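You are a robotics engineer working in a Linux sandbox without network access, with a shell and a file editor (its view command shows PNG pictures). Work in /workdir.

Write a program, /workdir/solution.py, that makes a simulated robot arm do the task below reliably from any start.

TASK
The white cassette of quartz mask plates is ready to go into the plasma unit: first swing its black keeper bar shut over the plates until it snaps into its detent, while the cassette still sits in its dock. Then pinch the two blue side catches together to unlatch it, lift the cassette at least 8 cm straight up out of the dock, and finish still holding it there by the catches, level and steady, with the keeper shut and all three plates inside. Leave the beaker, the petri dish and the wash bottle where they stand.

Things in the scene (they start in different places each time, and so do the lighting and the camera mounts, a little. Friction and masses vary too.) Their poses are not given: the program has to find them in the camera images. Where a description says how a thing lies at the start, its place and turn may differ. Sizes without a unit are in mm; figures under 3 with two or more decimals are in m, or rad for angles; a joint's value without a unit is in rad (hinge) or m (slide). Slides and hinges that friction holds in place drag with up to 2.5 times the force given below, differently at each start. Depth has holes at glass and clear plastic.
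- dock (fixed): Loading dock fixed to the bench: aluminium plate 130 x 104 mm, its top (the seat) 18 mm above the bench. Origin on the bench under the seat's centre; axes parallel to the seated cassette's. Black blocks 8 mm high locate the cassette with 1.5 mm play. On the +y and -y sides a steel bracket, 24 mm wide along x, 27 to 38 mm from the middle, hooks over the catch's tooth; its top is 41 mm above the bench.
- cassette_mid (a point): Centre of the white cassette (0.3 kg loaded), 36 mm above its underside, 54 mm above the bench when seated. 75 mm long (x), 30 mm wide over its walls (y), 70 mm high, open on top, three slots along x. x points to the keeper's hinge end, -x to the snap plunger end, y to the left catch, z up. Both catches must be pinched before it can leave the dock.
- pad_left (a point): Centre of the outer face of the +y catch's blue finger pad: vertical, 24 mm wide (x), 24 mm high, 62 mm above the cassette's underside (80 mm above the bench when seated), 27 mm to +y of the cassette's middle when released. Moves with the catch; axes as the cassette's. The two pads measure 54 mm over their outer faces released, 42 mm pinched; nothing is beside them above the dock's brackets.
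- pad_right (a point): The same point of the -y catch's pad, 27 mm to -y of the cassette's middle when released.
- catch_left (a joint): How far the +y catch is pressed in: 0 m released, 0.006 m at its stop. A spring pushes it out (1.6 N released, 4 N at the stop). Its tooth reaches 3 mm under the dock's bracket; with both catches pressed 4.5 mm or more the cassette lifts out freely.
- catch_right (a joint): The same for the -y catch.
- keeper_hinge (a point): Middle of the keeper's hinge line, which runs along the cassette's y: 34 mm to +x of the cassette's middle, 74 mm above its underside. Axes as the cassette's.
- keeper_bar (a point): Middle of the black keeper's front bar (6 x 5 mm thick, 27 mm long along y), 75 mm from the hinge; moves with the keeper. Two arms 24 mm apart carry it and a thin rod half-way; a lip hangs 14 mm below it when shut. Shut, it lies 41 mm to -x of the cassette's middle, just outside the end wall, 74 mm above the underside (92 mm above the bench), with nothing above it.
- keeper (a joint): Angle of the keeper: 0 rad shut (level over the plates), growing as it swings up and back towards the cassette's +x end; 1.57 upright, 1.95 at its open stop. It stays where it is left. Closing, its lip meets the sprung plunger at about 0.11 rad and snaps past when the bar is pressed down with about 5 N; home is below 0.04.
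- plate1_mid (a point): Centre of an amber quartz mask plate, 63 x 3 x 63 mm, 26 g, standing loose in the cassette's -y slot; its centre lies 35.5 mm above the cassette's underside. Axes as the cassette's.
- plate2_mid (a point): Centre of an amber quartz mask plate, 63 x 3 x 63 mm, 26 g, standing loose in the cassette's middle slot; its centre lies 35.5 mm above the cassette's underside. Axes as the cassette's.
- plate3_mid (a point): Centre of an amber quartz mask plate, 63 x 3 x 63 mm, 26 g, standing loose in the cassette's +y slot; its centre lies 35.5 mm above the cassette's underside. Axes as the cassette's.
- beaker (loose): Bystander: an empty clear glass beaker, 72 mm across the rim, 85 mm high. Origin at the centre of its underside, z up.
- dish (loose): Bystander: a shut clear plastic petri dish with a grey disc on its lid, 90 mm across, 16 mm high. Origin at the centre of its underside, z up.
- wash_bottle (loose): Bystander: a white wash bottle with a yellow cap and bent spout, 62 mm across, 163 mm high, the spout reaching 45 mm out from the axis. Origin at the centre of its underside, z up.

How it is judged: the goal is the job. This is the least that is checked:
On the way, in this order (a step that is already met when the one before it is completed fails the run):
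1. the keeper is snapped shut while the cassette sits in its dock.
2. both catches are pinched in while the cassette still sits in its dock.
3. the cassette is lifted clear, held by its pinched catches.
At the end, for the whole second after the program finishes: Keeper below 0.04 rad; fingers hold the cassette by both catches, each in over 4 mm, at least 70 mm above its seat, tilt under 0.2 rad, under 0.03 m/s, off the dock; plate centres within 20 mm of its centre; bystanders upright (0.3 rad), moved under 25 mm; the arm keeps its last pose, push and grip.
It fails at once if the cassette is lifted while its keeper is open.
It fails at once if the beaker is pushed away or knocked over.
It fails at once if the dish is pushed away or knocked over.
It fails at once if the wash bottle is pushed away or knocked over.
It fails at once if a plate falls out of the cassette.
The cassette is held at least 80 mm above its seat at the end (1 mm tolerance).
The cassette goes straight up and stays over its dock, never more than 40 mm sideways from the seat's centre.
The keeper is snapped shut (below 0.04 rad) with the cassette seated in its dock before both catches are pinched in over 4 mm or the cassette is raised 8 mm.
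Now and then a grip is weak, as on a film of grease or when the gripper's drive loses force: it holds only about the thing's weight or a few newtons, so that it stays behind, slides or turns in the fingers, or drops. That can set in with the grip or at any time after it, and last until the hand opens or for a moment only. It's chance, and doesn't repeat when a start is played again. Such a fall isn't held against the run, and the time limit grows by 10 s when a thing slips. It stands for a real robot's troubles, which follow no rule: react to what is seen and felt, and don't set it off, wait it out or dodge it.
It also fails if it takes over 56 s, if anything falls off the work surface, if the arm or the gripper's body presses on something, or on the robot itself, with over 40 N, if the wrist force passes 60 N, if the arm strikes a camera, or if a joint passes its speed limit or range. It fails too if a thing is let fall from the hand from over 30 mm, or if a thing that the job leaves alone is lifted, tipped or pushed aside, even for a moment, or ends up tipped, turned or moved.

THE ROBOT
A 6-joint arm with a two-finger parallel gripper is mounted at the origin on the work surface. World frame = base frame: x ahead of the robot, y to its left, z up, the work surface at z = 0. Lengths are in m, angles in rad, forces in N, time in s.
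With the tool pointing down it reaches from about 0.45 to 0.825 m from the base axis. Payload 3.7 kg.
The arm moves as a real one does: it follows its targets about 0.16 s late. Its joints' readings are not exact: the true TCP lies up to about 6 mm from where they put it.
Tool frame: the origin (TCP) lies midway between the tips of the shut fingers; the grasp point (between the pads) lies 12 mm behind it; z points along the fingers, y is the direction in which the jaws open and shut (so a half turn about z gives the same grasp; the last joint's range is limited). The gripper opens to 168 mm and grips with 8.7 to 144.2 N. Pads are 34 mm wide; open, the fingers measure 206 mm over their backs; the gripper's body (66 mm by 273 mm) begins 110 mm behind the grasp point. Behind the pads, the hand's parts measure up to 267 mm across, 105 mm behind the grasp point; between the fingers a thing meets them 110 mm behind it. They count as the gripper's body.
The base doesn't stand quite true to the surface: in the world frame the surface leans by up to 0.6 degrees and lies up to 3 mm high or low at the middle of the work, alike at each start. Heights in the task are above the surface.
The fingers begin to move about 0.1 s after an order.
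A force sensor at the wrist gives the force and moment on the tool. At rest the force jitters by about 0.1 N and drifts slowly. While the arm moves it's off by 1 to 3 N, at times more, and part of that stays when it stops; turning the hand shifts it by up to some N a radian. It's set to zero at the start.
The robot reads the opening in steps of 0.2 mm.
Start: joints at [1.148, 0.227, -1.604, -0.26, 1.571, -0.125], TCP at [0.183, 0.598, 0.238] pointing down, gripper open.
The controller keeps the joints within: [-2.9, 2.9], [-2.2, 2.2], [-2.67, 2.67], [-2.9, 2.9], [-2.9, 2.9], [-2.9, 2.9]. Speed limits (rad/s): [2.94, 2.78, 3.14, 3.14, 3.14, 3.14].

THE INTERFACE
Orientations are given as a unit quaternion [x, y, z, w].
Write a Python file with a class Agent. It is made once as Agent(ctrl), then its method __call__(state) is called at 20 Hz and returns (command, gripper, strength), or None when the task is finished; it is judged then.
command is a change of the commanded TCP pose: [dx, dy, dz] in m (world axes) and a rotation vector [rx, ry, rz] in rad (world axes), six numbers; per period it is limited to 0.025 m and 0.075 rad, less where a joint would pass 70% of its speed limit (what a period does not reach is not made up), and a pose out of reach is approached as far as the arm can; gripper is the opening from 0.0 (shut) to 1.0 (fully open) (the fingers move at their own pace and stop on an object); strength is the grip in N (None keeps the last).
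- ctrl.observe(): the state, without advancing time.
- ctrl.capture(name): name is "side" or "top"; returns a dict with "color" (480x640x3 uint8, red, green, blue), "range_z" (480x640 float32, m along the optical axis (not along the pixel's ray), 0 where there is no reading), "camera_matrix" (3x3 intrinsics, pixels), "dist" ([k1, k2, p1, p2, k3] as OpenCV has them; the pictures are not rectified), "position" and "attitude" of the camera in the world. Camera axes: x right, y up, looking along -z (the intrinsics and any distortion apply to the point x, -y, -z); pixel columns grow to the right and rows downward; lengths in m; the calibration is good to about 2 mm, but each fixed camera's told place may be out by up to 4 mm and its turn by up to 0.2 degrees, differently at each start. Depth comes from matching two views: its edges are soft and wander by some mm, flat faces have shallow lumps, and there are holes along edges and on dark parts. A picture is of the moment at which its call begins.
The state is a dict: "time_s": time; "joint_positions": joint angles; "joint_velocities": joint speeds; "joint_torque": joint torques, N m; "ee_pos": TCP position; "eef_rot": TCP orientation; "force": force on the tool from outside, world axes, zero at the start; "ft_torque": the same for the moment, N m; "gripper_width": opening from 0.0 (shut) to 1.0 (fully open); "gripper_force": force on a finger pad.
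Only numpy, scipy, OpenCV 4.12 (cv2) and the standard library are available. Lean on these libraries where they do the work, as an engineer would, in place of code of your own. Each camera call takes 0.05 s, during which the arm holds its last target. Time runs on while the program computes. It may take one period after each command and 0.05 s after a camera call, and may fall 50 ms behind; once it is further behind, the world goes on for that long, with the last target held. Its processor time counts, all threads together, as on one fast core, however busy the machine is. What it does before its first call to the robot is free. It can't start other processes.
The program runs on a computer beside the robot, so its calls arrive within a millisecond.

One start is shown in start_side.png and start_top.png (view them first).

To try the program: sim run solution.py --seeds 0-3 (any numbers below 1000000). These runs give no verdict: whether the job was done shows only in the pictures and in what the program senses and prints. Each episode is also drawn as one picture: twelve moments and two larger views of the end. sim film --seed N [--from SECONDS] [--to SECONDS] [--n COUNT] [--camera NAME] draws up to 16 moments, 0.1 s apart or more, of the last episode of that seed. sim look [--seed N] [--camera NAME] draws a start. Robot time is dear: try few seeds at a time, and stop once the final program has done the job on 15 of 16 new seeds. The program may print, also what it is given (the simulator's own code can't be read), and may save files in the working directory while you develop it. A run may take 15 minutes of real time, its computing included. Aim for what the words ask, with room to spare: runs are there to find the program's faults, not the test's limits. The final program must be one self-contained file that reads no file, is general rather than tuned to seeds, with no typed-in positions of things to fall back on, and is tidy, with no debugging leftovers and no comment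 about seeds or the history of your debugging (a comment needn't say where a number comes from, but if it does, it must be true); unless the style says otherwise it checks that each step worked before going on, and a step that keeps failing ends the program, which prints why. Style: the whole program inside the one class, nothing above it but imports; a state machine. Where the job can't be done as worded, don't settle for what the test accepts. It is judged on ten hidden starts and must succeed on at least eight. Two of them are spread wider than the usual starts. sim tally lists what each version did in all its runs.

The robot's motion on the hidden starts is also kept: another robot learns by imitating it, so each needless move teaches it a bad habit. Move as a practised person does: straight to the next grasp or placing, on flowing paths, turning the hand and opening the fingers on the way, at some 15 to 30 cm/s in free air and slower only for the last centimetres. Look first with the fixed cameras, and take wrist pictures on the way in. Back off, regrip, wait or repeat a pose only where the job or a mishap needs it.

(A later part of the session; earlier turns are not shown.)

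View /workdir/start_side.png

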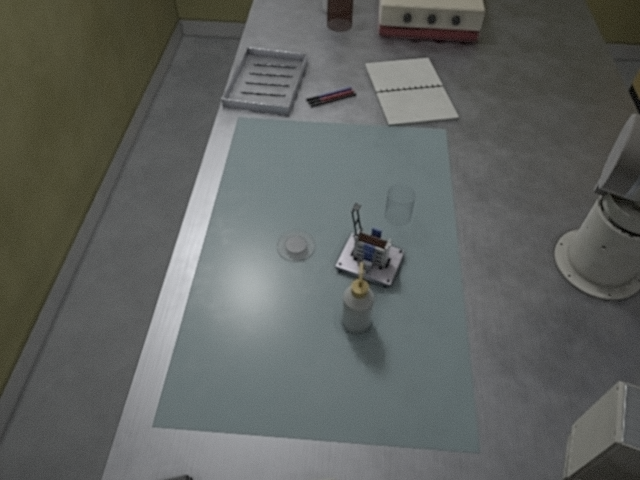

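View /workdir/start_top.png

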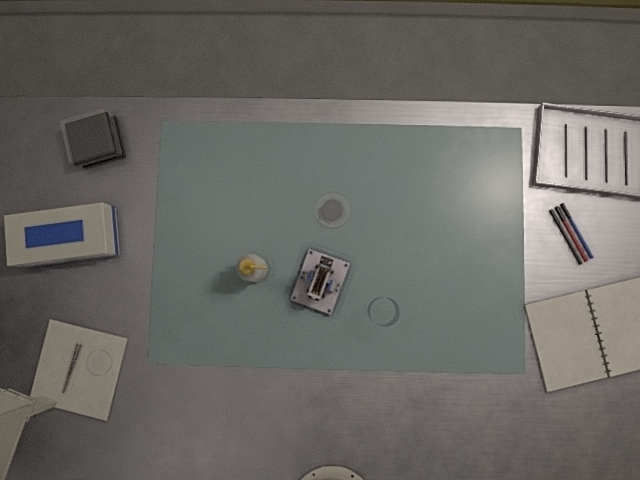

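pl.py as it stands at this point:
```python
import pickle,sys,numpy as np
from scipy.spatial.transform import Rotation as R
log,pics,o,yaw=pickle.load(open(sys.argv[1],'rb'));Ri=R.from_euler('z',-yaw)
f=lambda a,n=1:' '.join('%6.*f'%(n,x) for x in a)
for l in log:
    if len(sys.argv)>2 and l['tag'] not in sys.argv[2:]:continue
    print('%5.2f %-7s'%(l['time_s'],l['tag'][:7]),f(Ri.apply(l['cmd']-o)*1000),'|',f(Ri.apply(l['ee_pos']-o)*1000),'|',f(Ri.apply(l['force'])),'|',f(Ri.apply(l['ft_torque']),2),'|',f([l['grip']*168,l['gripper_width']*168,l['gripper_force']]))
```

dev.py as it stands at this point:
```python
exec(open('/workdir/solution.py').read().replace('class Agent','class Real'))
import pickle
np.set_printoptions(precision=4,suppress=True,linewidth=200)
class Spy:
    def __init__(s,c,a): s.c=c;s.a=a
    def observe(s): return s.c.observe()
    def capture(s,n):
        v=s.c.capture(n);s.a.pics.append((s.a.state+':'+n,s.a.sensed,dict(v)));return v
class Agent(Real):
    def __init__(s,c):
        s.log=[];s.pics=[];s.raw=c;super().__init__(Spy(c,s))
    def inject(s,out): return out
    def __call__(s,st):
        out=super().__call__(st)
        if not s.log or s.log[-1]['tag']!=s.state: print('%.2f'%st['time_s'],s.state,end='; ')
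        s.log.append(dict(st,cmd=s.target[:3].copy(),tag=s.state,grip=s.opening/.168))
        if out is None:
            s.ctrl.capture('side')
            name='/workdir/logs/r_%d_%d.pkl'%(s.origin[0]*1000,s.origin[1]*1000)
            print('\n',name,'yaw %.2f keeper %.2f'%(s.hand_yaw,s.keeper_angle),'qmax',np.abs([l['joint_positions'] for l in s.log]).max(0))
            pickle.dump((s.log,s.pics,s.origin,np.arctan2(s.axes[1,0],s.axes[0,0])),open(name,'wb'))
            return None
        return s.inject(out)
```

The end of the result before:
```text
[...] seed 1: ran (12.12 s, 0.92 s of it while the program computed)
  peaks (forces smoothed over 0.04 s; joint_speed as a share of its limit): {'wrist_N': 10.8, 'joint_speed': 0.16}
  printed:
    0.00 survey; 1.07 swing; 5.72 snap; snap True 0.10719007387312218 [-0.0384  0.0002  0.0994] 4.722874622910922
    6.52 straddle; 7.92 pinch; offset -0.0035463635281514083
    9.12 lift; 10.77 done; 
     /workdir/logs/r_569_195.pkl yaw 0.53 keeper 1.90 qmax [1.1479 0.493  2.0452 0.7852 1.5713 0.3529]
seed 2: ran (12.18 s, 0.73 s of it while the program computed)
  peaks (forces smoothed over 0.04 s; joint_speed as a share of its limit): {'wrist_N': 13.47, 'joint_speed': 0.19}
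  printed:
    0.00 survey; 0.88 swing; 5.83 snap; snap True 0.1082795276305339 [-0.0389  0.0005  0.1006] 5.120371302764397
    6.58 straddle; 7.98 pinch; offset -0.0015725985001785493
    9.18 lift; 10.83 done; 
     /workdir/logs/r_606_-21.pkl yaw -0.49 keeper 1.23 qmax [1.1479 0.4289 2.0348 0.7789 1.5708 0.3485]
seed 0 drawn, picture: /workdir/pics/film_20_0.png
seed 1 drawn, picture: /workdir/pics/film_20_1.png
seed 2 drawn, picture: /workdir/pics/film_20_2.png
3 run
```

```bash
cd /workdir; python pl.py logs/r_569_195.pkl | tail -n +50 | cut -c1-140 | awk 'NR<=125 || NR%2'
```

```bash
cd /workdir; python pl.py logs/r_467_-9.pkl swing snap | tail -n 62 | cut -c1-140; sim film --seed 1 --from 3 --to 11 --n 16 --camera side
```

```text
 3.47 swing     94.1   -0.0  160.2 |   91.5    3.7  190.2 |   -0.9   -2.0    1.0 |  -0.33  -0.05  -0.00 |    0.0    0.6    0.0
 3.52 swing     92.7   -0.0  154.0 |   93.0    0.8  184.1 |   -1.5   -0.5    1.0 |  -0.23  -0.07   0.00 |    0.0    0.6    0.0
 3.57 swing     90.1   -0.0  149.4 |   93.9   -0.2  177.2 |   -1.5   -0.2   -0.1 |  -0.13  -0.06   0.00 |    0.0    0.6    0.0
 3.62 swing     86.4   -0.0  146.5 |   94.0   -0.3  169.9 |   -0.7    0.2   -0.8 |  -0.02  -0.08  -0.00 |    0.0    0.6    0.0
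 3.67 swing     81.4   -0.0  145.1 |   93.2   -0.0  162.6 |   -0.9    1.0   -0.9 |  -0.02  -0.08   0.00 |    0.0    0.6    0.0
 3.72 swing     75.4   -0.0  145.1 |   91.4    0.3  156.0 |   -0.5    0.7   -1.3 |  -0.01  -0.11  -0.00 |    0.0    0.6    0.0
 3.77 swing     69.4   -0.0  145.1 |   88.5    0.6  150.7 |   -0.2    1.4   -1.6 |  -0.02  -0.12   0.00 |    0.0    0.6    0.0
 3.82 swing     63.4   -0.0  145.1 |   84.6    0.8  146.6 |   -0.0    0.6   -2.1 |  -0.01  -0.11  -0.00 |    0.0    0.6    0.0
 3.87 swing     57.4   -0.0  145.1 |   79.7    0.9  144.2 |   -1.0    0.9   -2.0 |  -0.04  -0.16   0.01 |    0.0    0.6    0.4
 3.92 swing     51.4   -0.0  145.1 |   74.5    0.8  143.6 |   -1.1    1.2   -1.3 |  -0.03  -0.10   0.00 |    0.0    0.6    0.2
 3.97 swing     45.4   -0.0  145.1 |   69.2    0.6  144.0 |   -1.3    0.9   -1.1 |  -0.02  -0.08   0.01 |    0.0    0.6    0.1
 4.02 swing     39.4   -0.0  145.1 |   63.7    0.5  144.8 |   -1.3    1.1    0.0 |   0.01  -0.06   0.01 |    0.0    0.6    0.1
 4.07 swing     33.4   -0.0  145.1 |   58.1    0.4  145.4 |   -0.6    1.2    0.1 |  -0.00  -0.05   0.02 |    0.0    0.6    0.1
 4.12 swing     27.4   -0.0  145.1 |   52.2    0.3  145.7 |   -1.0    0.1    0.4 |  -0.02  -0.08   0.00 |    0.0    0.6    0.1
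 4.17 swing     21.4   -0.0  145.1 |   46.3    0.3  145.8 |   -1.4    0.8   -0.1 |  -0.02  -0.08   0.01 |    0.0    0.6    0.1
 4.22 swing     15.4   -0.0  145.1 |   40.2    0.3  145.8 |   -1.6    0.4   -0.3 |  -0.02  -0.07   0.01 |    0.0    0.6    0.1
 4.27 swing      9.7   -0.0  144.9 |   34.2    0.3  145.7 |   -1.1    0.4    0.0 |  -0.02  -0.06  -0.00 |    0.0    0.6    0.1
 4.32 swing      4.2   -0.0  144.5 |   28.2    0.3  145.7 |   -1.2    0.3   -0.2 |  -0.02  -0.04   0.00 |    0.0    0.6    0.1
 4.37 swing     -1.1   -0.0  144.1 |   22.3    0.3  145.7 |   -1.4    0.2    0.7 |  -0.03  -0.02   0.00 |    0.0    0.6    0.1
 4.42 swing     -6.1   -0.0  143.3 |   16.4    0.3  145.7 |   -1.7    0.1    0.2 |  -0.02  -0.00   0.00 |    0.0    0.6    0.1
 4.47 swing    -10.7   -0.0  142.0 |   10.8    0.3  145.6 |   -1.6    0.7   -0.1 |  -0.02   0.00  -0.01 |    0.0    0.6    0.0
 4.52 swing    -15.0   -0.0  140.3 |    5.3    0.2  145.3 |   -0.4    0.9   -0.3 |   0.03  -0.22   0.01 |    0.0    0.6    0.4
 4.57 swing    -18.9   -0.0  138.2 |    0.1    0.2  144.9 |   -1.3    0.4    0.3 |  -0.02   0.04   0.00 |    0.0    0.6    0.0
 4.62 swing    -22.6   -0.0  135.6 |   -4.8    0.2  144.2 |   -1.9    0.5    0.6 |  -0.02   0.06  -0.00 |    0.0    0.6    0.0
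 4.67 swing    -25.6   -0.0  132.6 |   -9.3    0.1  143.1 |   -1.7    0.4    0.1 |  -0.02   0.05   0.01 |    0.0    0.6    0.0
 4.72 swing    -28.3   -0.0  129.7 |  -13.6    0.1  141.6 |   -1.7    0.5    0.4 |  -0.02   0.05   0.01 |    0.0    0.6    0.0
 4.77 swing    -30.7   -0.0  126.7 |  -17.5    0.1  139.5 |   -1.7    0.7    0.7 |  -0.02   0.06   0.00 |    0.0    0.6    0.0
 4.82 swing    -32.7   -0.0  123.6 |  -21.1    0.1  137.0 |   -1.8    0.6    0.3 |  -0.02   0.06  -0.00 |    0.0    0.6    0.0
 4.87 swing    -34.3   -0.0  120.7 |  -24.2    0.1  134.2 |   -1.7    0.5    0.4 |  -0.01   0.06  -0.00 |    0.0    0.6    0.0
 4.92 swing    -35.7   -0.0  118.0 |  -27.1    0.1  131.2 |   -2.1    0.8   -0.2 |  -0.01   0.06   0.00 |    0.0    0.6    0.0
 4.97 swing    -36.8   -0.0  115.5 |  -29.5    0.2  127.9 |   -2.4   -0.0   -0.7 |  -0.03   0.06  -0.00 |    0.0    0.6    0.0
 5.02 swing    -37.6   -0.0  113.3 |  -31.6    0.2  125.0 |   -2.0    0.5    0.4 |  -0.02   0.06  -0.00 |    0.0    0.6    0.0
 5.07 swing    -38.2   -0.0  111.3 |  -33.3    0.2  122.2 |   -2.2    0.6    0.0 |  -0.02   0.04   0.00 |    0.0    0.6    0.0
 5.12 swing    -38.5   -0.0  109.7 |  -34.7    0.2  119.5 |   -1.6    0.7    0.3 |  -0.02   0.03   0.00 |    0.0    0.6    0.0
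 5.17 swing    -38.8   -0.0  108.2 |  -35.8    0.2  116.9 |   -1.8    0.8    0.2 |  -0.03   0.03   0.01 |    0.0    0.6    0.0
 5.22 swing    -38.9   -0.0  107.0 |  -36.8    0.2  114.4 |   -1.5    1.0   -0.2 |  -0.02   0.04   0.01 |    0.0    0.6    0.0
 5.27 swing    -39.0   -0.0  105.9 |  -37.5    0.2  112.3 |   -1.6    1.0   -0.5 |  -0.02   0.04   0.00 |    0.0    0.6    0.0
 5.32 swing    -39.0   -0.0  105.0 |  -38.0    0.3  110.4 |   -1.8    0.8    0.2 |  -0.03   0.02   0.01 |    0.0    0.6    0.0
 5.37 swing    -39.0   -0.0  104.1 |  -38.3    0.3  108.9 |   -1.8    0.6    0.1 |  -0.02   0.03   0.01 |    0.0    0.6    0.0
 5.42 swing    -39.0   -0.0  103.2 |  -38.4    0.3  107.7 |   -1.7    0.3   -0.2 |  -0.03   0.01  -0.01 |    0.0    0.6    0.0
 5.47 swing    -39.0   -0.0  102.3 |  -38.5    0.2  106.6 |   -2.0    0.6    0.1 |  -0.02   0.03  -0.01 |    0.0    0.6    0.0
 5.52 swing    -39.0   -0.0  101.4 |  -38.5    0.2  105.7 |   -1.7    0.5    0.4 |  -0.02   0.02   0.00 |    0.0    0.6    0.0
 5.57 swing    -39.0   -0.0  100.5 |  -38.5    0.2  104.9 |   -1.2    0.6    0.4 |  -0.02   0.01   0.01 |    0.0    0.6    0.0
 5.62 swing    -39.0   -0.0   99.6 |  -38.5    0.2  104.0 |   -2.0    1.0    0.1 |  -0.02   0.02   0.00 |    0.0    0.6    0.0
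 5.67 swing    -39.0   -0.0   98.7 |  -38.5    0.2  103.1 |   -2.0    0.6    0.1 |  -0.01   0.02   0.01 |    0.0    0.6    0.0
 5.72 snap     -39.0   -0.0   98.0 |  -38.4    0.2  102.3 |   -3.7    0.7    4.2 |  -0.09   0.48  -0.01 |    0.0    0.6    2.3
 5.77 snap     -39.0   -0.0   97.3 |  -38.2    0.0  101.7 |   -3.2    0.7    5.1 |  -0.07   0.42  -0.01 |    0.0    0.6    2.4
 5.82 snap     -39.0   -0.0   96.6 |  -38.1    0.0  100.9 |   -3.0    0.4    3.9 |  -0.09   0.39  -0.02 |    0.0    0.6    1.9
 5.87 snap     -39.0   -0.0   95.9 |  -38.3    0.1   99.9 |   -1.9    0.1    2.6 |  -0.16   0.10  -0.00 |    0.0    0.6    1.3
 5.92 snap     -39.0   -0.0   95.2 |  -38.5    0.1   98.9 |   -1.6    0.7    1.4 |  -0.10  -0.07   0.01 |    0.0    0.6    0.8
 5.97 snap     -39.0   -0.0   95.0 |  -38.6    0.2   98.0 |   -1.9    1.0    0.4 |  -0.07  -0.06   0.01 |    0.0    0.6    0.2
 6.02 snap     -39.0   -0.0   94.8 |  -38.8    0.3   97.1 |   -1.7    1.0   -0.3 |  -0.02   0.03   0.00 |    0.0    0.6    0.0
 6.07 snap     -39.0   -0.0   94.6 |  -38.9    0.4   96.3 |   -1.5    0.5   -0.0 |  -0.02   0.01  -0.00 |    0.0    0.6    0.0
 6.12 snap     -39.0   -0.0   94.4 |  -38.9    0.4   95.7 |   -1.7    0.8   -0.3 |  -0.02   0.03   0.01 |    0.0    0.6    0.0
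 6.17 snap     -39.0   -0.0   94.2 |  -38.9    0.4   95.3 |   -2.0    0.6   -0.3 |  -0.02   0.02  -0.00 |    0.0    0.6    0.0
 6.22 snap     -39.0   -0.0   94.0 |  -38.8    0.3   95.2 |   -1.8    0.9   -0.0 |  -0.02   0.01   0.01 |    0.0    0.6    0.0
 6.27 snap     -39.0   -0.0   93.8 |  -38.7    0.3   95.1 |   -1.9    1.0   -0.0 |  -0.02   0.00   0.00 |    0.0    0.6    0.0
 6.32 snap     -39.0   -0.0   93.6 |  -38.6    0.3   95.0 |   -2.1    1.0   -0.2 |  -0.02   0.02   0.00 |    0.0    0.6    0.0
 6.37 snap     -39.0   -0.0   93.4 |  -38.6    0.3   94.9 |   -2.1    0.9   -0.2 |  -0.01   0.02   0.01 |    0.0    0.6    0.0
 6.42 snap     -39.0   -0.0   93.2 |  -38.6    0.3   94.7 |   -2.1    1.0    0.5 |  -0.03   0.04   0.00 |    0.0    0.6    0.3
 6.47 snap     -39.0   -0.0   93.0 |  -38.5    0.2   94.6 |   -2.9    1.0    2.3 |  -0.05   0.32  -0.00 |    0.0    0.6    1.2
 6.52 straddl  -38.9   -0.0   93.8 |  -38.4    0.2   94.5 |   -3.2    0.7    3.6 |  -0.07   0.36  -0.01 |    0.0    0.6    1.8
 6.57 straddl  -38.7   -0.0   95.4 |  -38.3    0.2   94.4 |   -2.9    0.9    4.4 |  -0.08   0.41  -0.02 |    0.0    0.6    2.2
 6.62 straddl  -38.3   -0.0   97.8 |  -38.3    0.1   94.3 |   -3.0    0.7    5.2 |  -0.10   0.39  -0.02 |    0.0    0.6    2.7
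 6.67 straddl  -37.6   -0.0  100.6 |  -38.3    0.2   94.3 |   -2.0    0.5    6.0 |  -0.15   0.12  -0.00 |   82.0    0.6    2.8
 6.72 straddl  -36.2   -0.0  103.5 |  -38.7    0.3   94.3 |   -1.1   -0.0    4.1 |  -0.26  -0.23   0.01 |   82.0    0.6    2.4
 6.77 straddl  -34.1   -0.0  105.6 |  -39.1    0.5   94.9 |   -2.1    0.4   -0.7 |  -0.03   0.04   0.01 |   82.0    0.6    0.0
 6.82 straddl  -31.5   -0.0  106.9 |  -39.3    0.5   96.4 |   -2.2    1.2   -2.0 |   0.00   0.11   0.01 |   82.0    3.9    0.0
 6.87 straddl  -28.3   -0.0  107.5 |  -38.2    0.2   99.2 |   -1.9    0.8   -0.8 |  -0.02   0.11   0.01 |   82.0   10.2    0.0
 6.92 straddl  -24.9   -0.0  107.7 |  -36.0   -0.2  102.6 |   -2.5    1.0    0.0 |  -0.03   0.08   0.01 |   82.0   17.3    0.0
 6.97 straddl  -21.4   -0.0  107.9 |  -33.2   -0.5  105.8 |   -2.1    0.8    0.8 |  -0.05   0.08   0.00 |   82.0   25.0    0.0
 7.02 straddl  -17.9    0.0  108.2 |  -30.1   -0.6  108.2 |   -2.2    0.2    1.0 |  -0.03   0.07   0.00 |   82.0   32.7    0.0
 7.07 straddl  -14.4    0.0  108.4 |  -26.8   -0.5  109.5 |   -2.1    0.0    1.1 |  -0.02   0.05  -0.00 |   82.0   40.4    0.0
 7.12 straddl  -10.9    0.0  108.6 |  -23.7   -0.3  109.7 |   -2.1    1.5    1.1 |  -0.03   0.03  -0.00 |   82.0   48.3    0.0
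 7.17 straddl   -7.8    0.0  108.0 |  -20.7   -0.0  109.3 |   -1.8    1.2   -0.2 |  -0.01   0.04  -0.00 |   82.0   56.0    0.0
 7.22 straddl   -5.0   -0.0  106.6 |  -17.6    0.2  108.7 |   -1.6    0.8   -0.3 |  -0.02   0.03  -0.00 |   82.0   63.9    0.0
 7.27 straddl   -2.9   -0.0  104.4 |  -14.4    0.3  108.3 |   -2.0    0.2   -0.2 |  -0.02   0.02  -0.00 |   82.0   71.6    0.0
 7.32 straddl   -1.4   -0.0  101.4 |  -11.1    0.4  108.0 |   -2.0    0.5    0.6 |  -0.02  -0.01  -0.00 |   82.0   78.2    0.0
 7.37 straddl   -0.6    0.0   97.6 |   -7.9    0.4  107.4 |   -1.4    0.3    1.7 |  -0.05  -0.08  -0.00 |   82.0   80.6    0.0
 7.42 straddl   -0.1   -0.0   93.7 |   -5.5    0.4  106.0 |   -1.8    0.7    0.4 |  -0.02  -0.03   0.01 |   82.0   81.6    0.0
 7.47 straddl    0.0    0.0   89.7 |   -3.4    0.4  103.9 |   -1.3    0.4    1.1 |  -0.02  -0.04   0.00 |   82.0   81.8    0.0
 7.52 straddl    0.0    0.0   85.7 |   -1.9    0.4  101.1 |   -1.4    0.8    1.2 |  -0.02  -0.06  -0.00 |   82.0   82.0    0.0
 7.57 straddl    0.0    0.0   81.7 |   -0.9    0.4   97.7 |   -1.9    0.8   -0.4 |  -0.00   0.01   0.01 |   82.0   82.0    0.0
 7.62 straddl    0.0    0.0   77.7 |    0.1    0.2   94.3 |   -1.4    0.8   -0.1 |  -0.03  -0.03  -0.00 |   82.0   82.0    0.0
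 7.67 straddl    0.0    0.0   73.8 |    0.6    0.1   90.6 |   -1.6   -0.1    0.4 |  -0.03  -0.02  -0.00 |   82.0   82.0    0.0
 7.72 straddl    0.0    0.0   70.6 |    0.6    0.1   86.6 |   -1.5    0.5    0.6 |  -0.03  -0.00   0.00 |   82.0   82.0    0.0
 7.77 straddl    0.0    0.0   68.3 |    0.5    0.1   82.5 |   -1.7    0.3    0.7 |  -0.02   0.01  -0.01 |   82.0   82.0    0.0
 7.82 straddl    0.0    0.0   66.7 |    0.3    0.2   78.6 |   -2.1    0.9    0.7 |  -0.02   0.01   0.00 |   82.0   82.0    0.0
 7.87 straddl    0.0    0.0   66.0 |    0.2    0.2   74.8 |   -1.7    0.6   -0.6 |  -0.02   0.02   0.00 |   82.0   82.0    0.0
 7.92 pinch      0.0    0.0   66.0 |   -0.0    0.3   71.5 |   -2.4    0.5   -0.5 |  -0.02   0.01   0.00 |   80.0   82.0    0.0
 7.97 pinch      0.0    0.0   66.0 |   -0.2    0.4   69.0 |   -1.2    0.1   -0.6 |  -0.03   0.01  -0.01 |   78.0   82.0    0.0
 8.02 pinch      0.0    0.0   66.0 |   -0.2    0.4   67.4 |   -1.5    0.6   -0.4 |  -0.02   0.02  -0.00 |   76.0   82.0    0.0
 8.07 pinch      0.0    0.0   66.0 |   -0.1    0.4   66.6 |   -1.7    1.0   -0.5 |  -0.02   0.03   0.01 |   74.0   80.8    0.0
 8.12 pinch      0.0    0.0   66.0 |    0.1    0.3   66.6 |   -1.8    0.8    0.1 |  -0.03   0.02   0.00 |   72.0   79.0    0.0
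 8.17 pinch      0.0    0.0   66.0 |    0.4    0.2   66.8 |   -1.4    0.7    0.3 |  -0.03   0.00   0.00 |   70.0   77.1    0.0
 8.22 pinch      0.0    0.0   66.0 |    0.6    0.2   66.9 |   -1.3    0.9    0.0 |  -0.03   0.00  -0.00 |   68.0   75.2    0.0
 8.27 pinch      0.0    0.0   66.0 |    0.6    0.2   67.0 |   -1.6    0.8   -0.0 |  -0.02  -0.00   0.01 |   66.0   73.1    0.0
 8.32 pinch      0.0    0.0   66.0 |    0.6    0.2   67.0 |   -1.8    0.8    0.2 |  -0.03   0.01  -0.00 |   64.0   71.1    0.0
 8.37 pinch      0.0    0.0   66.0 |    0.6    0.2   66.9 |   -1.9    0.8    0.4 |  -0.01   0.01   0.01 |   62.0   69.2    0.0
 8.42 pinch      0.0    0.0   66.0 |    0.6    0.3   66.9 |   -1.6    0.7    0.3 |  -0.03   0.01   0.00 |   60.0   67.1    0.0
 8.47 pinch      0.0    0.0   66.0 |    0.5    0.3   66.9 |   -1.7    0.7    0.2 |  -0.02   0.02   0.00 |   58.0   65.2    0.0
 8.52 pinch      0.0    0.0   66.0 |    0.5    0.3   66.9 |   -1.8    0.9    0.4 |  -0.02   0.01   0.01 |   56.0   63.2    0.0
 8.57 pinch     -0.0   -3.5   66.0 |    0.5    0.2   66.9 |   -2.0   -0.3    0.5 |  -0.27   0.06   0.00 |   54.0   61.1    0.3
 8.62 pinch     -0.0   -3.5   66.0 |    0.5    0.2   66.9 |   -1.7   -0.0    0.1 |  -0.19   0.02   0.00 |   52.0   59.2    0.2
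 8.67 pinch     -0.0   -3.5   66.0 |    0.6    0.1   66.9 |   -0.8   -0.2    1.6 |  -0.46  -0.23   0.04 |   50.0   57.1    0.8
 8.72 pinch     -0.0   -3.5   66.0 |    0.4   -0.5   66.8 |   -0.8   -0.7    1.1 |  -0.53  -0.25   0.04 |   48.0   55.1    0.9
 8.77 pinch     -0.0   -3.5   66.0 |    0.3   -1.4   66.6 |   -0.2   -0.4    1.1 |  -0.26  -0.27   0.05 |   46.0   53.2    1.5
 8.82 pinch     -0.0   -3.5   66.0 |    0.2   -2.2   66.5 |   -2.2    0.7    3.6 |   0.01   0.08   0.03 |   44.0   51.1    2.2
 8.87 pinch     -0.0   -3.5   66.0 |    0.3   -2.7   66.6 |   -2.8    1.1    3.9 |   0.10   0.25   0.02 |   42.0   49.3    2.5
 8.92 pinch     -0.0   -3.5   66.0 |    0.4   -3.0   66.6 |   -2.9    1.6    3.2 |   0.17   0.25   0.01 |   40.0   47.2    2.9
 8.97 pinch     -0.0   -3.5   66.0 |    0.4   -3.1   66.6 |   -2.9    1.5    3.9 |   0.20   0.30   0.02 |   38.0   45.3    3.3
 9.02 pinch     -0.0   -3.5   66.0 |    0.4   -3.1   66.6 |   -2.2    2.0    3.5 |   0.34   0.12   0.00 |   36.0   43.2    4.0
 9.07 pinch     -0.0   -3.5   66.0 |    0.5   -3.0   66.7 |   -2.8    1.9    5.8 |   0.26   0.22   0.01 |   34.0   41.2    7.2
 9.12 lift      -0.0   -3.5   66.5 |    0.8   -3.1   66.9 |   -4.6    1.4   11.9 |   0.27   0.81  -0.01 |   34.0   39.5   21.4
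 9.17 lift      -0.0   -3.5   67.5 |    0.9   -3.2   67.1 |   -3.4    1.2    7.0 |   0.26   0.46   0.00 |   34.0   38.9   25.0
 9.22 lift      -0.0   -3.5   69.0 |    0.9   -3.2   67.0 |   -2.8    1.6    7.8 |   0.36   0.33  -0.01 |   34.0   38.9   25.0
 9.27 lift      -0.0   -3.5   71.0 |    0.9   -3.2   67.0 |   -1.1    1.1    7.5 |   0.19  -0.10   0.00 |   34.0   39.1   25.0
 9.32 lift      -0.0   -3.5   73.5 |    0.6   -3.1   67.1 |   -0.3    0.5    2.5 |  -0.09  -0.34   0.00 |   34.0   38.9   25.0
 9.37 lift      -0.0   -3.5   76.0 |   -0.1   -2.9   67.2 |   -1.6    0.1   -2.6 |  -0.08  -0.07  -0.00 |   34.0   38.9   25.0
 9.42 lift      -0.0   -3.5   78.5 |   -1.0   -2.6   67.7 |   -1.9    0.8   -4.8 |  -0.03  -0.06   0.01 |   34.0   38.9   25.0
 9.47 lift      -0.0   -3.5   81.0 |   -1.1   -2.6   69.5 |   -0.6    0.8   -4.4 |  -0.01  -0.36   0.01 |   34.0   38.9   25.0
 9.52 lift      -0.0   -3.5   84.5 |   -0.8   -2.7   72.2 |   -1.7    1.0   -3.2 |  -0.03   0.01   0.00 |   34.0   38.9   25.0
 9.57 lift      -0.0   -3.5   89.0 |   -0.3   -2.9   75.3 |   -1.4    0.6   -2.8 |  -0.03   0.00  -0.00 |   34.0   38.9   25.0
 9.62 lift      -0.0   -3.5   94.5 |    0.0   -3.1   78.5 |   -1.6    0.9   -2.6 |  -0.03  -0.01   0.00 |   34.0   38.9   25.0
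 9.67 lift      -0.0   -3.5  101.0 |    0.1   -3.1   81.7 |   -1.2    0.2   -3.4 |  -0.04  -0.01  -0.00 |   34.0   38.9   25.0
 9.77 lift      -0.0   -3.5  116.0 |   -0.2   -3.0   89.5 |   -2.0    0.7   -3.6 |  -0.03   0.02   0.01 |   34.0   38.9   25.0
 9.87 lift      -0.0   -3.5  131.0 |   -0.2   -3.0  101.1 |   -1.5    0.4   -3.9 |  -0.03   0.03   0.01 |   34.0   38.9   25.0
 9.97 lift      -0.0   -3.5  146.0 |    0.3   -3.2  115.9 |   -1.9    0.8   -4.0 |  -0.02   0.02   0.00 |   34.0   38.9   25.0
10.07 lift      -0.0   -3.5  158.5 |    0.7   -3.3  131.4 |   -1.2    0.3   -3.1 |  -0.02   0.02   0.00 |   34.0   38.9   25.0
10.17 lift      -0.0   -3.5  165.0 |    0.9   -3.4  146.3 |   -1.5    0.9   -1.7 |  -0.02   0.04  -0.00 |   34.0   38.9   25.0
10.27 lift      -0.0   -3.5  166.0 |    1.3   -3.6  158.9 |   -1.4   -0.0   -1.1 |  -0.02   0.02  -0.01 |   34.0   38.9   25.0
10.37 lift      -0.0   -3.5  166.0 |    1.4   -3.6  165.8 |   -1.4    0.3   -1.0 |  -0.03  -0.00  -0.00 |   34.0   38.9   25.0
10.47 lift      -0.0   -3.5  166.0 |    0.7   -3.3  166.5 |   -1.4    0.5   -3.1 |  -0.03   0.04   0.01 |   34.0   38.9   25.0
10.57 lift      -0.0   -3.5  166.0 |    0.1   -3.1  166.0 |   -1.5    1.0   -3.3 |  -0.01   0.02  -0.00 |   34.0   38.9   25.0
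10.67 lift      -0.0   -3.5  166.0 |    0.1   -3.1  166.0 |   -1.4    0.8   -2.9 |  -0.03   0.02   0.01 |   34.0   38.9   25.0
10.77 done      -0.0   -3.5  166.0 |    0.2   -3.2  166.2 |   -1.4    0.5   -3.0 |  -0.03   0.01   0.01 |   34.0   38.9   25.0
```

```text
 3.71 swing     75.9    0.0  177.6 |   60.9    7.9  202.5 |    7.8   -4.7    1.2 |  -0.28  -0.45  -0.06 |    0.0    0.6    0.0
 3.76 swing     75.9    0.0  169.6 |   67.4    4.1  198.1 |    7.7   -4.4    1.3 |  -0.30  -0.44  -0.06 |    0.0    0.6    0.0
 3.81 swing     75.3    0.0  162.5 |   72.0    1.8  192.9 |    7.6   -4.3    0.4 |  -0.27  -0.44  -0.06 |    0.0    0.6    0.0
 3.86 swing     73.4    0.0  157.0 |   74.7    0.6  186.7 |    6.9   -3.9    0.9 |  -0.24  -0.36  -0.06 |    0.0    0.6    0.0
 3.91 swing     70.3    0.0  153.1 |   75.7    0.1  179.6 |    6.6   -3.0   -0.2 |  -0.18  -0.31  -0.06 |    0.0    0.6    0.0
 3.96 swing     66.0    0.0  150.8 |   75.4   -0.1  172.2 |    5.5   -2.4   -0.4 |  -0.08  -0.26  -0.05 |    0.0    0.6    0.0
 4.01 swing     60.6    0.0  150.1 |   74.2   -0.4  165.1 |    6.1   -2.7   -1.2 |  -0.13  -0.32  -0.05 |    0.0    0.6    0.0
 4.06 swing     54.6    0.0  150.1 |   72.0   -0.8  159.1 |    6.4   -3.2   -0.9 |  -0.14  -0.32  -0.06 |    0.0    0.6    0.0
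 4.11 swing     48.6    0.0  150.1 |   68.7   -1.0  154.5 |    6.9   -3.2   -1.0 |  -0.14  -0.37  -0.07 |    0.0    0.6    0.0
 4.16 swing     42.6    0.0  150.1 |   64.3   -1.1  151.4 |    6.6   -3.8   -1.9 |  -0.14  -0.31  -0.06 |    0.0    0.6    0.0
 4.21 swing     36.6    0.0  150.1 |   59.3   -1.1  149.9 |    6.7   -3.2   -1.3 |  -0.17  -0.36  -0.05 |    0.0    0.6    0.1
 4.26 swing     30.6    0.0  150.1 |   54.0   -0.9  149.6 |    6.8   -3.6   -0.7 |  -0.19  -0.38  -0.05 |    0.0    0.6    0.2
 4.31 swing     24.6    0.0  150.1 |   48.6   -0.7  150.1 |    5.9   -3.2   -1.2 |  -0.17  -0.33  -0.06 |    0.0    0.6    0.2
 4.36 swing     18.6    0.0  150.1 |   43.0   -0.5  150.6 |    5.8   -3.3   -0.9 |  -0.15  -0.32  -0.05 |    0.0    0.6    0.1
 4.41 swing     12.7    0.0  150.0 |   37.3   -0.3  151.0 |    5.0   -2.9   -0.3 |  -0.14  -0.29  -0.05 |    0.0    0.6    0.1
 4.46 swing      7.1    0.0  149.7 |   31.6   -0.2  151.3 |    6.0   -2.8   -0.3 |  -0.14  -0.29  -0.06 |    0.0    0.6    0.1
 4.51 swing      1.7    0.0  149.3 |   25.9   -0.1  151.5 |    5.9   -3.2   -0.2 |  -0.14  -0.29  -0.06 |    0.0    0.6    0.1
 4.56 swing     -3.5    0.0  148.7 |   20.1   -0.0  151.6 |    5.5   -2.4   -0.7 |  -0.14  -0.26  -0.06 |    0.0    0.6    0.1
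 4.61 swing     -8.3    0.0  147.7 |   14.3    0.0  151.5 |    5.0   -3.0   -0.1 |  -0.14  -0.23  -0.05 |    0.0    0.6    0.1
 4.66 swing    -12.8    0.0  146.3 |    8.7    0.1  151.3 |    5.7   -3.5   -0.1 |  -0.17  -0.24  -0.06 |    0.0    0.6    0.1
 4.71 swing    -16.9    0.0  144.3 |    3.3    0.1  150.8 |    5.4   -3.6    0.7 |  -0.14  -0.23  -0.07 |    0.0    0.6    0.1
 4.76 swing    -20.7    0.0  142.0 |   -2.0    0.2  150.1 |    5.6   -3.4    0.3 |  -0.14  -0.22  -0.07 |    0.0    0.6    0.0
 4.81 swing    -24.0    0.0  139.2 |   -7.2    0.2  148.7 |    5.0   -3.7    0.1 |  -0.15  -0.16  -0.05 |    0.0    0.6    0.0
 4.86 swing    -26.9    0.0  136.2 |  -11.8    0.3  147.1 |    5.4   -3.5    0.0 |  -0.15  -0.18  -0.06 |    0.0    0.6    0.0
 4.91 swing    -29.4    0.0  133.2 |  -15.9    0.5  145.2 |    5.5   -3.0    0.3 |  -0.14  -0.19  -0.05 |    0.0    0.6    0.0
 4.96 swing    -31.6    0.0  130.2 |  -19.7    0.5  142.7 |    4.9   -3.2    0.3 |  -0.14  -0.18  -0.06 |    0.0    0.6    0.0
 5.01 swing    -33.5    0.0  127.2 |  -23.1    0.6  139.9 |    5.4   -3.2    0.1 |  -0.14  -0.18  -0.06 |    0.0    0.6    0.0
 5.06 swing    -35.0    0.0  124.4 |  -26.2    0.5  136.9 |    5.5   -3.4   -0.3 |  -0.13  -0.20  -0.06 |    0.0    0.6    0.0
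 5.11 swing    -36.2    0.0  121.8 |  -28.9    0.5  133.8 |    4.5   -3.7   -0.8 |  -0.15  -0.18  -0.06 |    0.0    0.6    0.0
 5.16 swing    -37.2    0.0  119.4 |  -31.1    0.5  130.9 |    4.5   -4.1   -0.7 |  -0.15  -0.17  -0.06 |    0.0    0.6    0.0
 5.21 swing    -38.0    0.0  117.2 |  -32.9    0.5  128.1 |    5.2   -3.6   -0.2 |  -0.15  -0.18  -0.05 |    0.0    0.6    0.0
 5.26 swing    -38.4    0.0  115.5 |  -34.5    0.5  125.4 |    5.5   -3.5    0.2 |  -0.15  -0.20  -0.06 |    0.0    0.6    0.0
 5.31 swing    -38.7    0.0  113.9 |  -35.8    0.5  122.8 |    5.7   -3.0   -0.9 |  -0.12  -0.21  -0.05 |    0.0    0.6    0.0
 5.36 swing    -38.9    0.0  112.6 |  -36.9    0.5  120.3 |    5.0   -3.0    0.1 |  -0.13  -0.20  -0.05 |    0.0    0.6    0.0
 5.41 swing    -39.0    0.0  111.4 |  -37.7    0.4  118.0 |    4.9   -3.0   -0.5 |  -0.12  -0.20  -0.06 |    0.0    0.6    0.0
 5.46 swing    -39.0    0.0  110.5 |  -38.3    0.4  116.1 |    5.1   -3.6   -0.2 |  -0.12  -0.18  -0.07 |    0.0    0.6    0.0
 5.51 swing    -39.0    0.0  109.6 |  -38.6    0.4  114.5 |    5.3   -3.4   -0.3 |  -0.14  -0.17  -0.06 |    0.0    0.6    0.1
 5.56 swing    -39.0    0.0  108.7 |  -38.8    0.3  113.2 |    5.2   -3.1   -0.0 |  -0.14  -0.16  -0.05 |    0.0    0.6    0.0
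 5.61 swing    -39.0    0.0  107.8 |  -38.9    0.4  112.1 |    4.9   -3.0    0.0 |  -0.14  -0.17  -0.05 |    0.0    0.6    0.0
 5.66 swing    -39.0    0.0  106.9 |  -38.9    0.4  111.1 |    5.4   -3.1   -0.1 |  -0.14  -0.18  -0.06 |    0.0    0.6    0.0
 5.71 swing    -39.0    0.0  106.0 |  -38.9    0.4  110.3 |    5.8   -3.4    0.0 |  -0.15  -0.19  -0.06 |    0.0    0.6    0.0
 5.76 swing    -39.0    0.0  105.1 |  -38.9    0.4  109.4 |    5.4   -3.1    0.0 |  -0.13  -0.19  -0.06 |    0.0    0.6    0.0
 5.81 swing    -39.0    0.0  104.2 |  -38.9    0.5  108.6 |    5.0   -2.7   -0.1 |  -0.13  -0.16  -0.05 |    0.0    0.6    0.0
 5.86 swing    -39.0    0.0  103.3 |  -38.9    0.5  107.7 |    5.3   -2.8   -0.0 |  -0.12  -0.18  -0.06 |    0.0    0.6    0.0
 5.91 swing    -39.0    0.0  102.4 |  -38.9    0.5  106.7 |    5.4   -3.2    0.0 |  -0.15  -0.18  -0.06 |    0.0    0.6    0.0
 5.96 swing    -39.0    0.0  101.5 |  -39.0    0.5  105.8 |    5.4   -3.2   -0.1 |  -0.15  -0.19  -0.06 |    0.0    0.6    0.0
 6.01 swing    -39.0    0.0  100.6 |  -39.0    0.5  104.9 |    5.0   -2.8    0.0 |  -0.13  -0.18  -0.06 |    0.0    0.6    0.0
 6.06 swing    -39.0    0.0   99.7 |  -39.0    0.5  103.9 |    5.2   -2.9   -0.1 |  -0.13  -0.17  -0.06 |    0.0    0.6    0.0
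 6.11 swing    -39.0    0.0   98.8 |  -39.0    0.4  103.0 |    5.0   -2.9   -0.1 |  -0.14  -0.18  -0.05 |    0.0    0.6    0.0
 6.16 snap     -39.0    0.0   98.1 |  -39.0    0.5  102.2 |    2.8   -3.4    5.2 |  -0.27   0.40  -0.06 |    0.0    0.6    2.9
 6.21 snap     -39.0    0.0   97.4 |  -38.7    0.6  101.5 |    4.0   -3.5    4.9 |  -0.25   0.25  -0.07 |    0.0    0.6    2.4
 6.26 snap     -39.0    0.0   96.7 |  -38.7    0.6  100.7 |    4.0   -3.5    3.8 |  -0.23   0.20  -0.07 |    0.0    0.6    2.0
 6.31 snap     -39.0    0.0   96.0 |  -38.9    0.6   99.8 |    4.5   -3.1    2.5 |  -0.09  -0.05  -0.07 |    0.0    0.6    1.4
 6.36 snap     -39.0    0.0   95.3 |  -39.0    0.5   98.8 |    5.6   -2.6    1.4 |  -0.03  -0.25  -0.06 |    0.0    0.6    0.8
 6.41 snap     -39.0    0.0   94.6 |  -39.1    0.5   98.0 |    5.7   -2.7    0.6 |  -0.02  -0.29  -0.05 |    0.0    0.6    0.3
 6.46 snap     -39.0    0.0   94.4 |  -39.2    0.4   97.2 |    5.3   -3.2   -0.1 |  -0.14  -0.20  -0.06 |    0.0    0.6    0.0
 6.51 snap     -39.0    0.0   94.2 |  -39.3    0.4   96.4 |    4.9   -3.6   -0.0 |  -0.14  -0.18  -0.05 |    0.0    0.6    0.0
 6.56 snap     -39.0    0.0   94.0 |  -39.3    0.4   95.7 |    5.2   -3.6   -0.4 |  -0.14  -0.21  -0.05 |    0.0    0.6    0.0
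 6.61 snap     -39.0    0.0   93.8 |  -39.3    0.3   95.1 |    5.1   -3.1   -0.4 |  -0.13  -0.20  -0.06 |    0.0    0.6    0.0
 6.66 snap     -39.0    0.0   93.6 |  -39.3    0.3   94.8 |    5.2   -2.9   -0.1 |  -0.13  -0.21  -0.05 |    0.0    0.6    0.0
 6.71 snap     -39.0    0.0   93.4 |  -39.3    0.4   94.6 |    3.9   -3.3    1.2 |  -0.24   0.09  -0.07 |    0.0    0.6    0.8
 6.76 snap     -39.0    0.0   93.2 |  -39.1    0.4   94.5 |    3.9   -3.4    2.3 |  -0.27   0.12  -0.06 |    0.0    0.6    1.1
picture: /workdir/pics/part_0_1.png
```

View /workdir/pics/part_0_1.png

```bash
cd /workdir; sim run dev.py --seeds 4-11 | grep -v drawn; for f in logs/r_*; do echo $f $(python pl.py $f done); done
```

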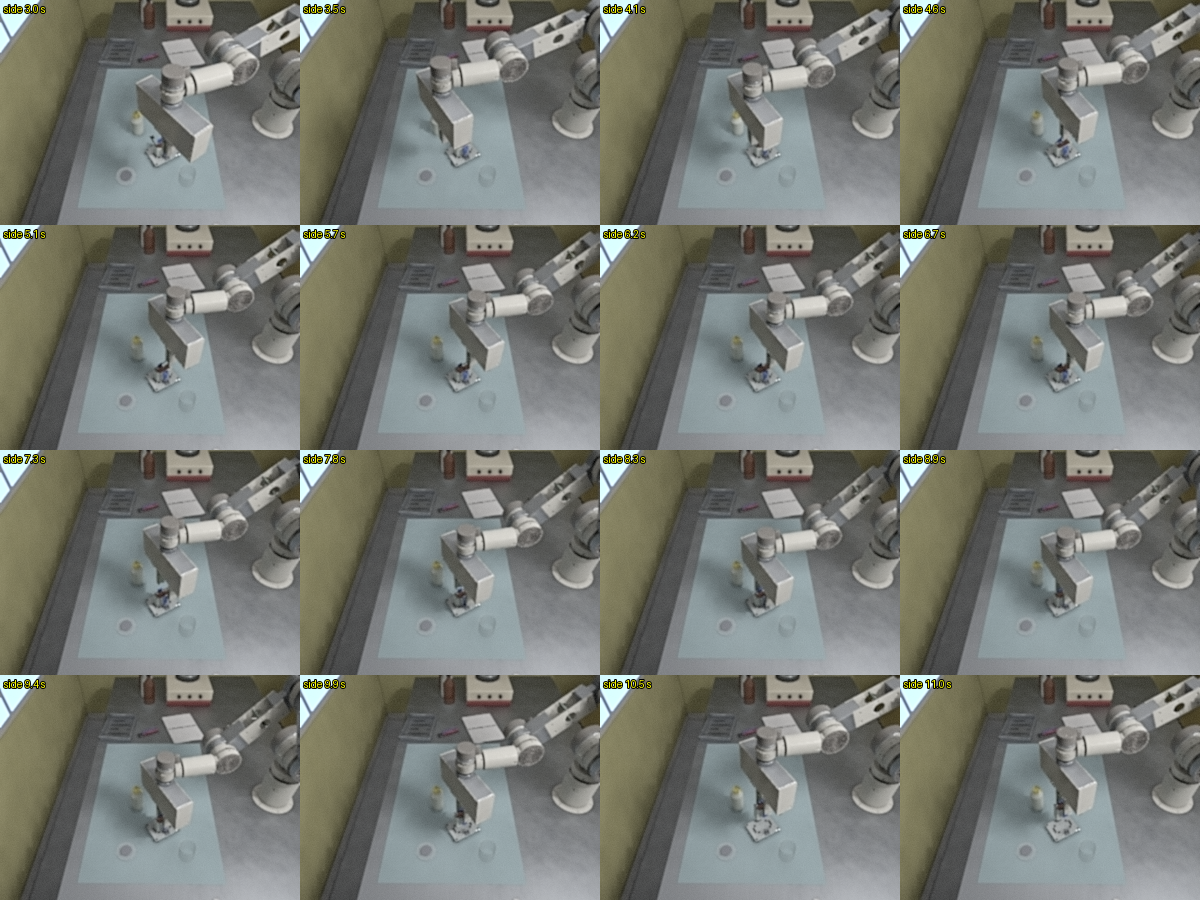

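```text
seed 4: ran (11.7 s, 0.2 s of it while the program computed)
  peaks (forces smoothed over 0.04 s; joint_speed as a share of its limit): {'wrist_N': 12.82, 'joint_speed': 0.24}
  printed:
    0.00 survey; 0.35 swing; 5.35 snap; snap True 0.10934338821045321 [-0.039   0.0006  0.1016] 5.894675240037941
    6.10 straddle; 7.50 pinch; offset 0.0035463635281514083
    8.70 lift; 10.35 done; 
     /workdir/logs/r_688_21.pkl yaw -0.51 keeper 1.28 qmax [1.1479 0.6246 1.9181 0.6481 1.5709 0.4516]
seed 5: ran (11.22 s, 0.17 s of it while the program computed)
  peaks (forces smoothed over 0.04 s; joint_speed as a share of its limit): {'wrist_N': 15.07, 'joint_speed': 0.19}
  printed:
    0.00 survey; 0.32 swing; 4.92 snap; snap True 0.10634031675310414 [-0.0388  0.0005  0.0985] 4.747904564956116
    5.62 straddle; 7.02 pinch; offset 0.0005387215807641961
    8.22 lift; 9.87 done; 
     /workdir/logs/r_572_70.pkl yaw -0.26 keeper 1.08 qmax [1.1479 0.3596 2.1239 0.8187 1.5709 0.2681]
seed 6: ran (11.77 s, 0.22 s of it while the program computed)
  peaks (forces smoothed over 0.04 s; joint_speed as a share of its limit): {'wrist_N': 16.54, 'joint_speed': 0.19}
  printed:
    0.00 survey; 0.37 swing; 5.42 snap; snap True 0.10156977345367434 [-0.0388  0.0005  0.0936] 5.058771736680683
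    6.17 straddle; 7.57 pinch; offset 0.0
    8.77 lift; 10.42 done; 
     /workdir/logs/r_524_49.pkl yaw -0.15 keeper 1.45 qmax [1.1479 0.242  2.2898 0.8722 1.5708 0.1251]
seed 7: ran (11.57 s, 0.22 s of it while the program computed)
  peaks (forces smoothed over 0.04 s; joint_speed as a share of its limit): {'wrist_N': 12.82, 'joint_speed': 0.22}
  printed:
    0.00 survey; 0.37 swing; 5.22 snap; snap True 0.1039550028232039 [-0.0388  0.0005  0.096 ] 5.357166013429833
    5.97 straddle; 7.37 pinch; offset 0.002606475419592906
    8.57 lift; 10.22 done; 
     /workdir/logs/r_435_36.pkl yaw -0.33 keeper 1.50 qmax [1.1479 0.3163 2.5465 0.9186 1.5708 0.2575]
seed 8: ran (11.01 s, 0.11 s of it while the program computed)
  peaks (forces smoothed over 0.04 s; joint_speed as a share of its limit): {'wrist_N': 12.86, 'joint_speed': 0.21}
  printed:
    0.00 survey; 0.26 swing; 4.71 snap; snap True 0.10235545667406838 [-0.0385  0.0002  0.0946] 5.31081846827874
    5.41 straddle; 6.81 pinch; offset 0.0015725985001785493
    8.01 lift; 9.66 done; 
     /workdir/logs/r_425_101.pkl yaw 0.34 keeper 1.25 qmax [1.1479 0.3159 2.5542 0.9194 1.5712 0.318 ]
seed 9: ran (11.21 s, 0.16 s of it while the program computed)
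  peaks (forces smoothed over 0.04 s; joint_speed as a share of its limit): {'wrist_N': 17.88, 'joint_speed': 0.19}
  printed:
    0.00 survey; 0.31 swing; 4.86 snap; snap True 0.10972460871205807 [-0.0386  0.0003  0.1017] 5.585819610396356
    5.61 straddle; 7.01 pinch; offset -0.0005387215807641961
    8.21 lift; 9.86 done; 
     /workdir/logs/r_575_11.pkl yaw 0.33 keeper 1.15 qmax [1.1479 0.356  2.131  0.8194 1.5712 0.4794]
seed 10: ran (12.16 s, 0.11 s of it while the program computed)
  peaks (forces smoothed over 0.04 s; joint_speed as a share of its limit): {'wrist_N': 12.83, 'joint_speed': 0.27}
  printed:
    0.00 survey; 0.26 swing; 5.76 snap; snap True 0.10870261774367916 [-0.0388  0.0005  0.1009] 5.274969909305582
    6.56 straddle; 7.96 pinch; offset 0.0015725985001785493
    9.16 lift; 10.81 done; 
     /workdir/logs/r_674_-56.pkl yaw -0.43 keeper 1.68 qmax [1.1479 0.6528 1.9715 0.6702 1.5708 0.2404]
seed 11: ran (11.81 s, 0.11 s of it while the program computed)
  peaks (forces smoothed over 0.04 s; joint_speed as a share of its limit): {'wrist_N': 12.95, 'joint_speed': 0.2}
  printed:
    0.00 survey; 0.26 swing; 5.51 snap; snap True 0.10444422450290759 [-0.0389  0.0005  0.0966] 5.121465726292627
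    6.21 straddle; 7.61 pinch; offset 0.0035463635281514083
    8.81 lift; 10.46 done; 
     /workdir/logs/r_598_-70.pkl yaw -0.56 keeper 1.18 qmax [1.1479 0.4229 2.0801 0.7824 1.571  0.3331]
8 run
logs/r_425_101.pkl 9.66 done 0.0 1.6 166.0 | 0.1 2.0 166.1 | -0.6 3.4 -2.7 | -0.02 0.01 -0.04 | 34.0 38.9 25.0
logs/r_435_36.pkl 10.22 done -0.0 2.6 166.0 | -0.2 3.0 166.1 | -0.2 -1.7 -3.1 | -0.07 -0.03 -0.02 | 34.0 38.9 25.0
logs/r_467_-9.pkl 11.06 done 0.0 -0.5 166.0 | -0.3 -0.2 166.1 | 5.5 -3.2 -3.2 | -0.14 -0.21 -0.06 | 34.0 38.9 25.0
logs/r_524_49.pkl 10.42 done -0.0 -0.0 166.0 | -0.1 0.3 166.1 | 1.2 -2.7 -2.5 | -0.12 -0.05 0.09 | 34.0 38.9 25.0
logs/r_569_195.pkl 10.77 done -0.0 -3.5 166.0 | 0.2 -3.2 166.2 | -1.4 0.5 -3.0 | -0.03 0.01 0.01 | 34.0 38.9 25.0
logs/r_572_70.pkl 9.87 done 0.0 0.5 166.0 | -0.1 0.9 166.1 | 2.4 -0.2 -2.8 | -0.05 -0.17 -0.08 | 34.0 38.9 25.0
logs/r_575_11.pkl 9.86 done 0.0 -0.5 166.0 | 0.1 -0.1 166.1 | -1.6 -1.0 -2.7 | -0.03 -0.02 0.04 | 34.0 38.9 25.0
logs/r_598_-70.pkl 10.46 done 0.0 3.5 166.0 | -0.3 4.0 166.2 | -1.2 1.1 -2.3 | -0.03 -0.04 0.02 | 34.0 38.9 25.0
logs/r_606_-21.pkl 10.83 done 0.0 -1.6 166.0 | -0.1 -1.4 166.2 | -0.9 -1.4 -3.5 | -0.04 -0.05 -0.01 | 34.0 38.9 25.0
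logs/r_674_-56.pkl 10.81 done -0.0 1.6 166.0 | -0.1 2.0 166.3 | 1.2 1.4 -2.3 | -0.06 0.00 -0.01 | 34.0 38.9 25.0
logs/r_688_21.pkl 10.35 done 0.0 3.5 166.0 | -0.2 3.9 166.3 | -0.5 3.3 -3.1 | 0.06 -0.00 -0.03 | 34.0 38.9 25.0
```

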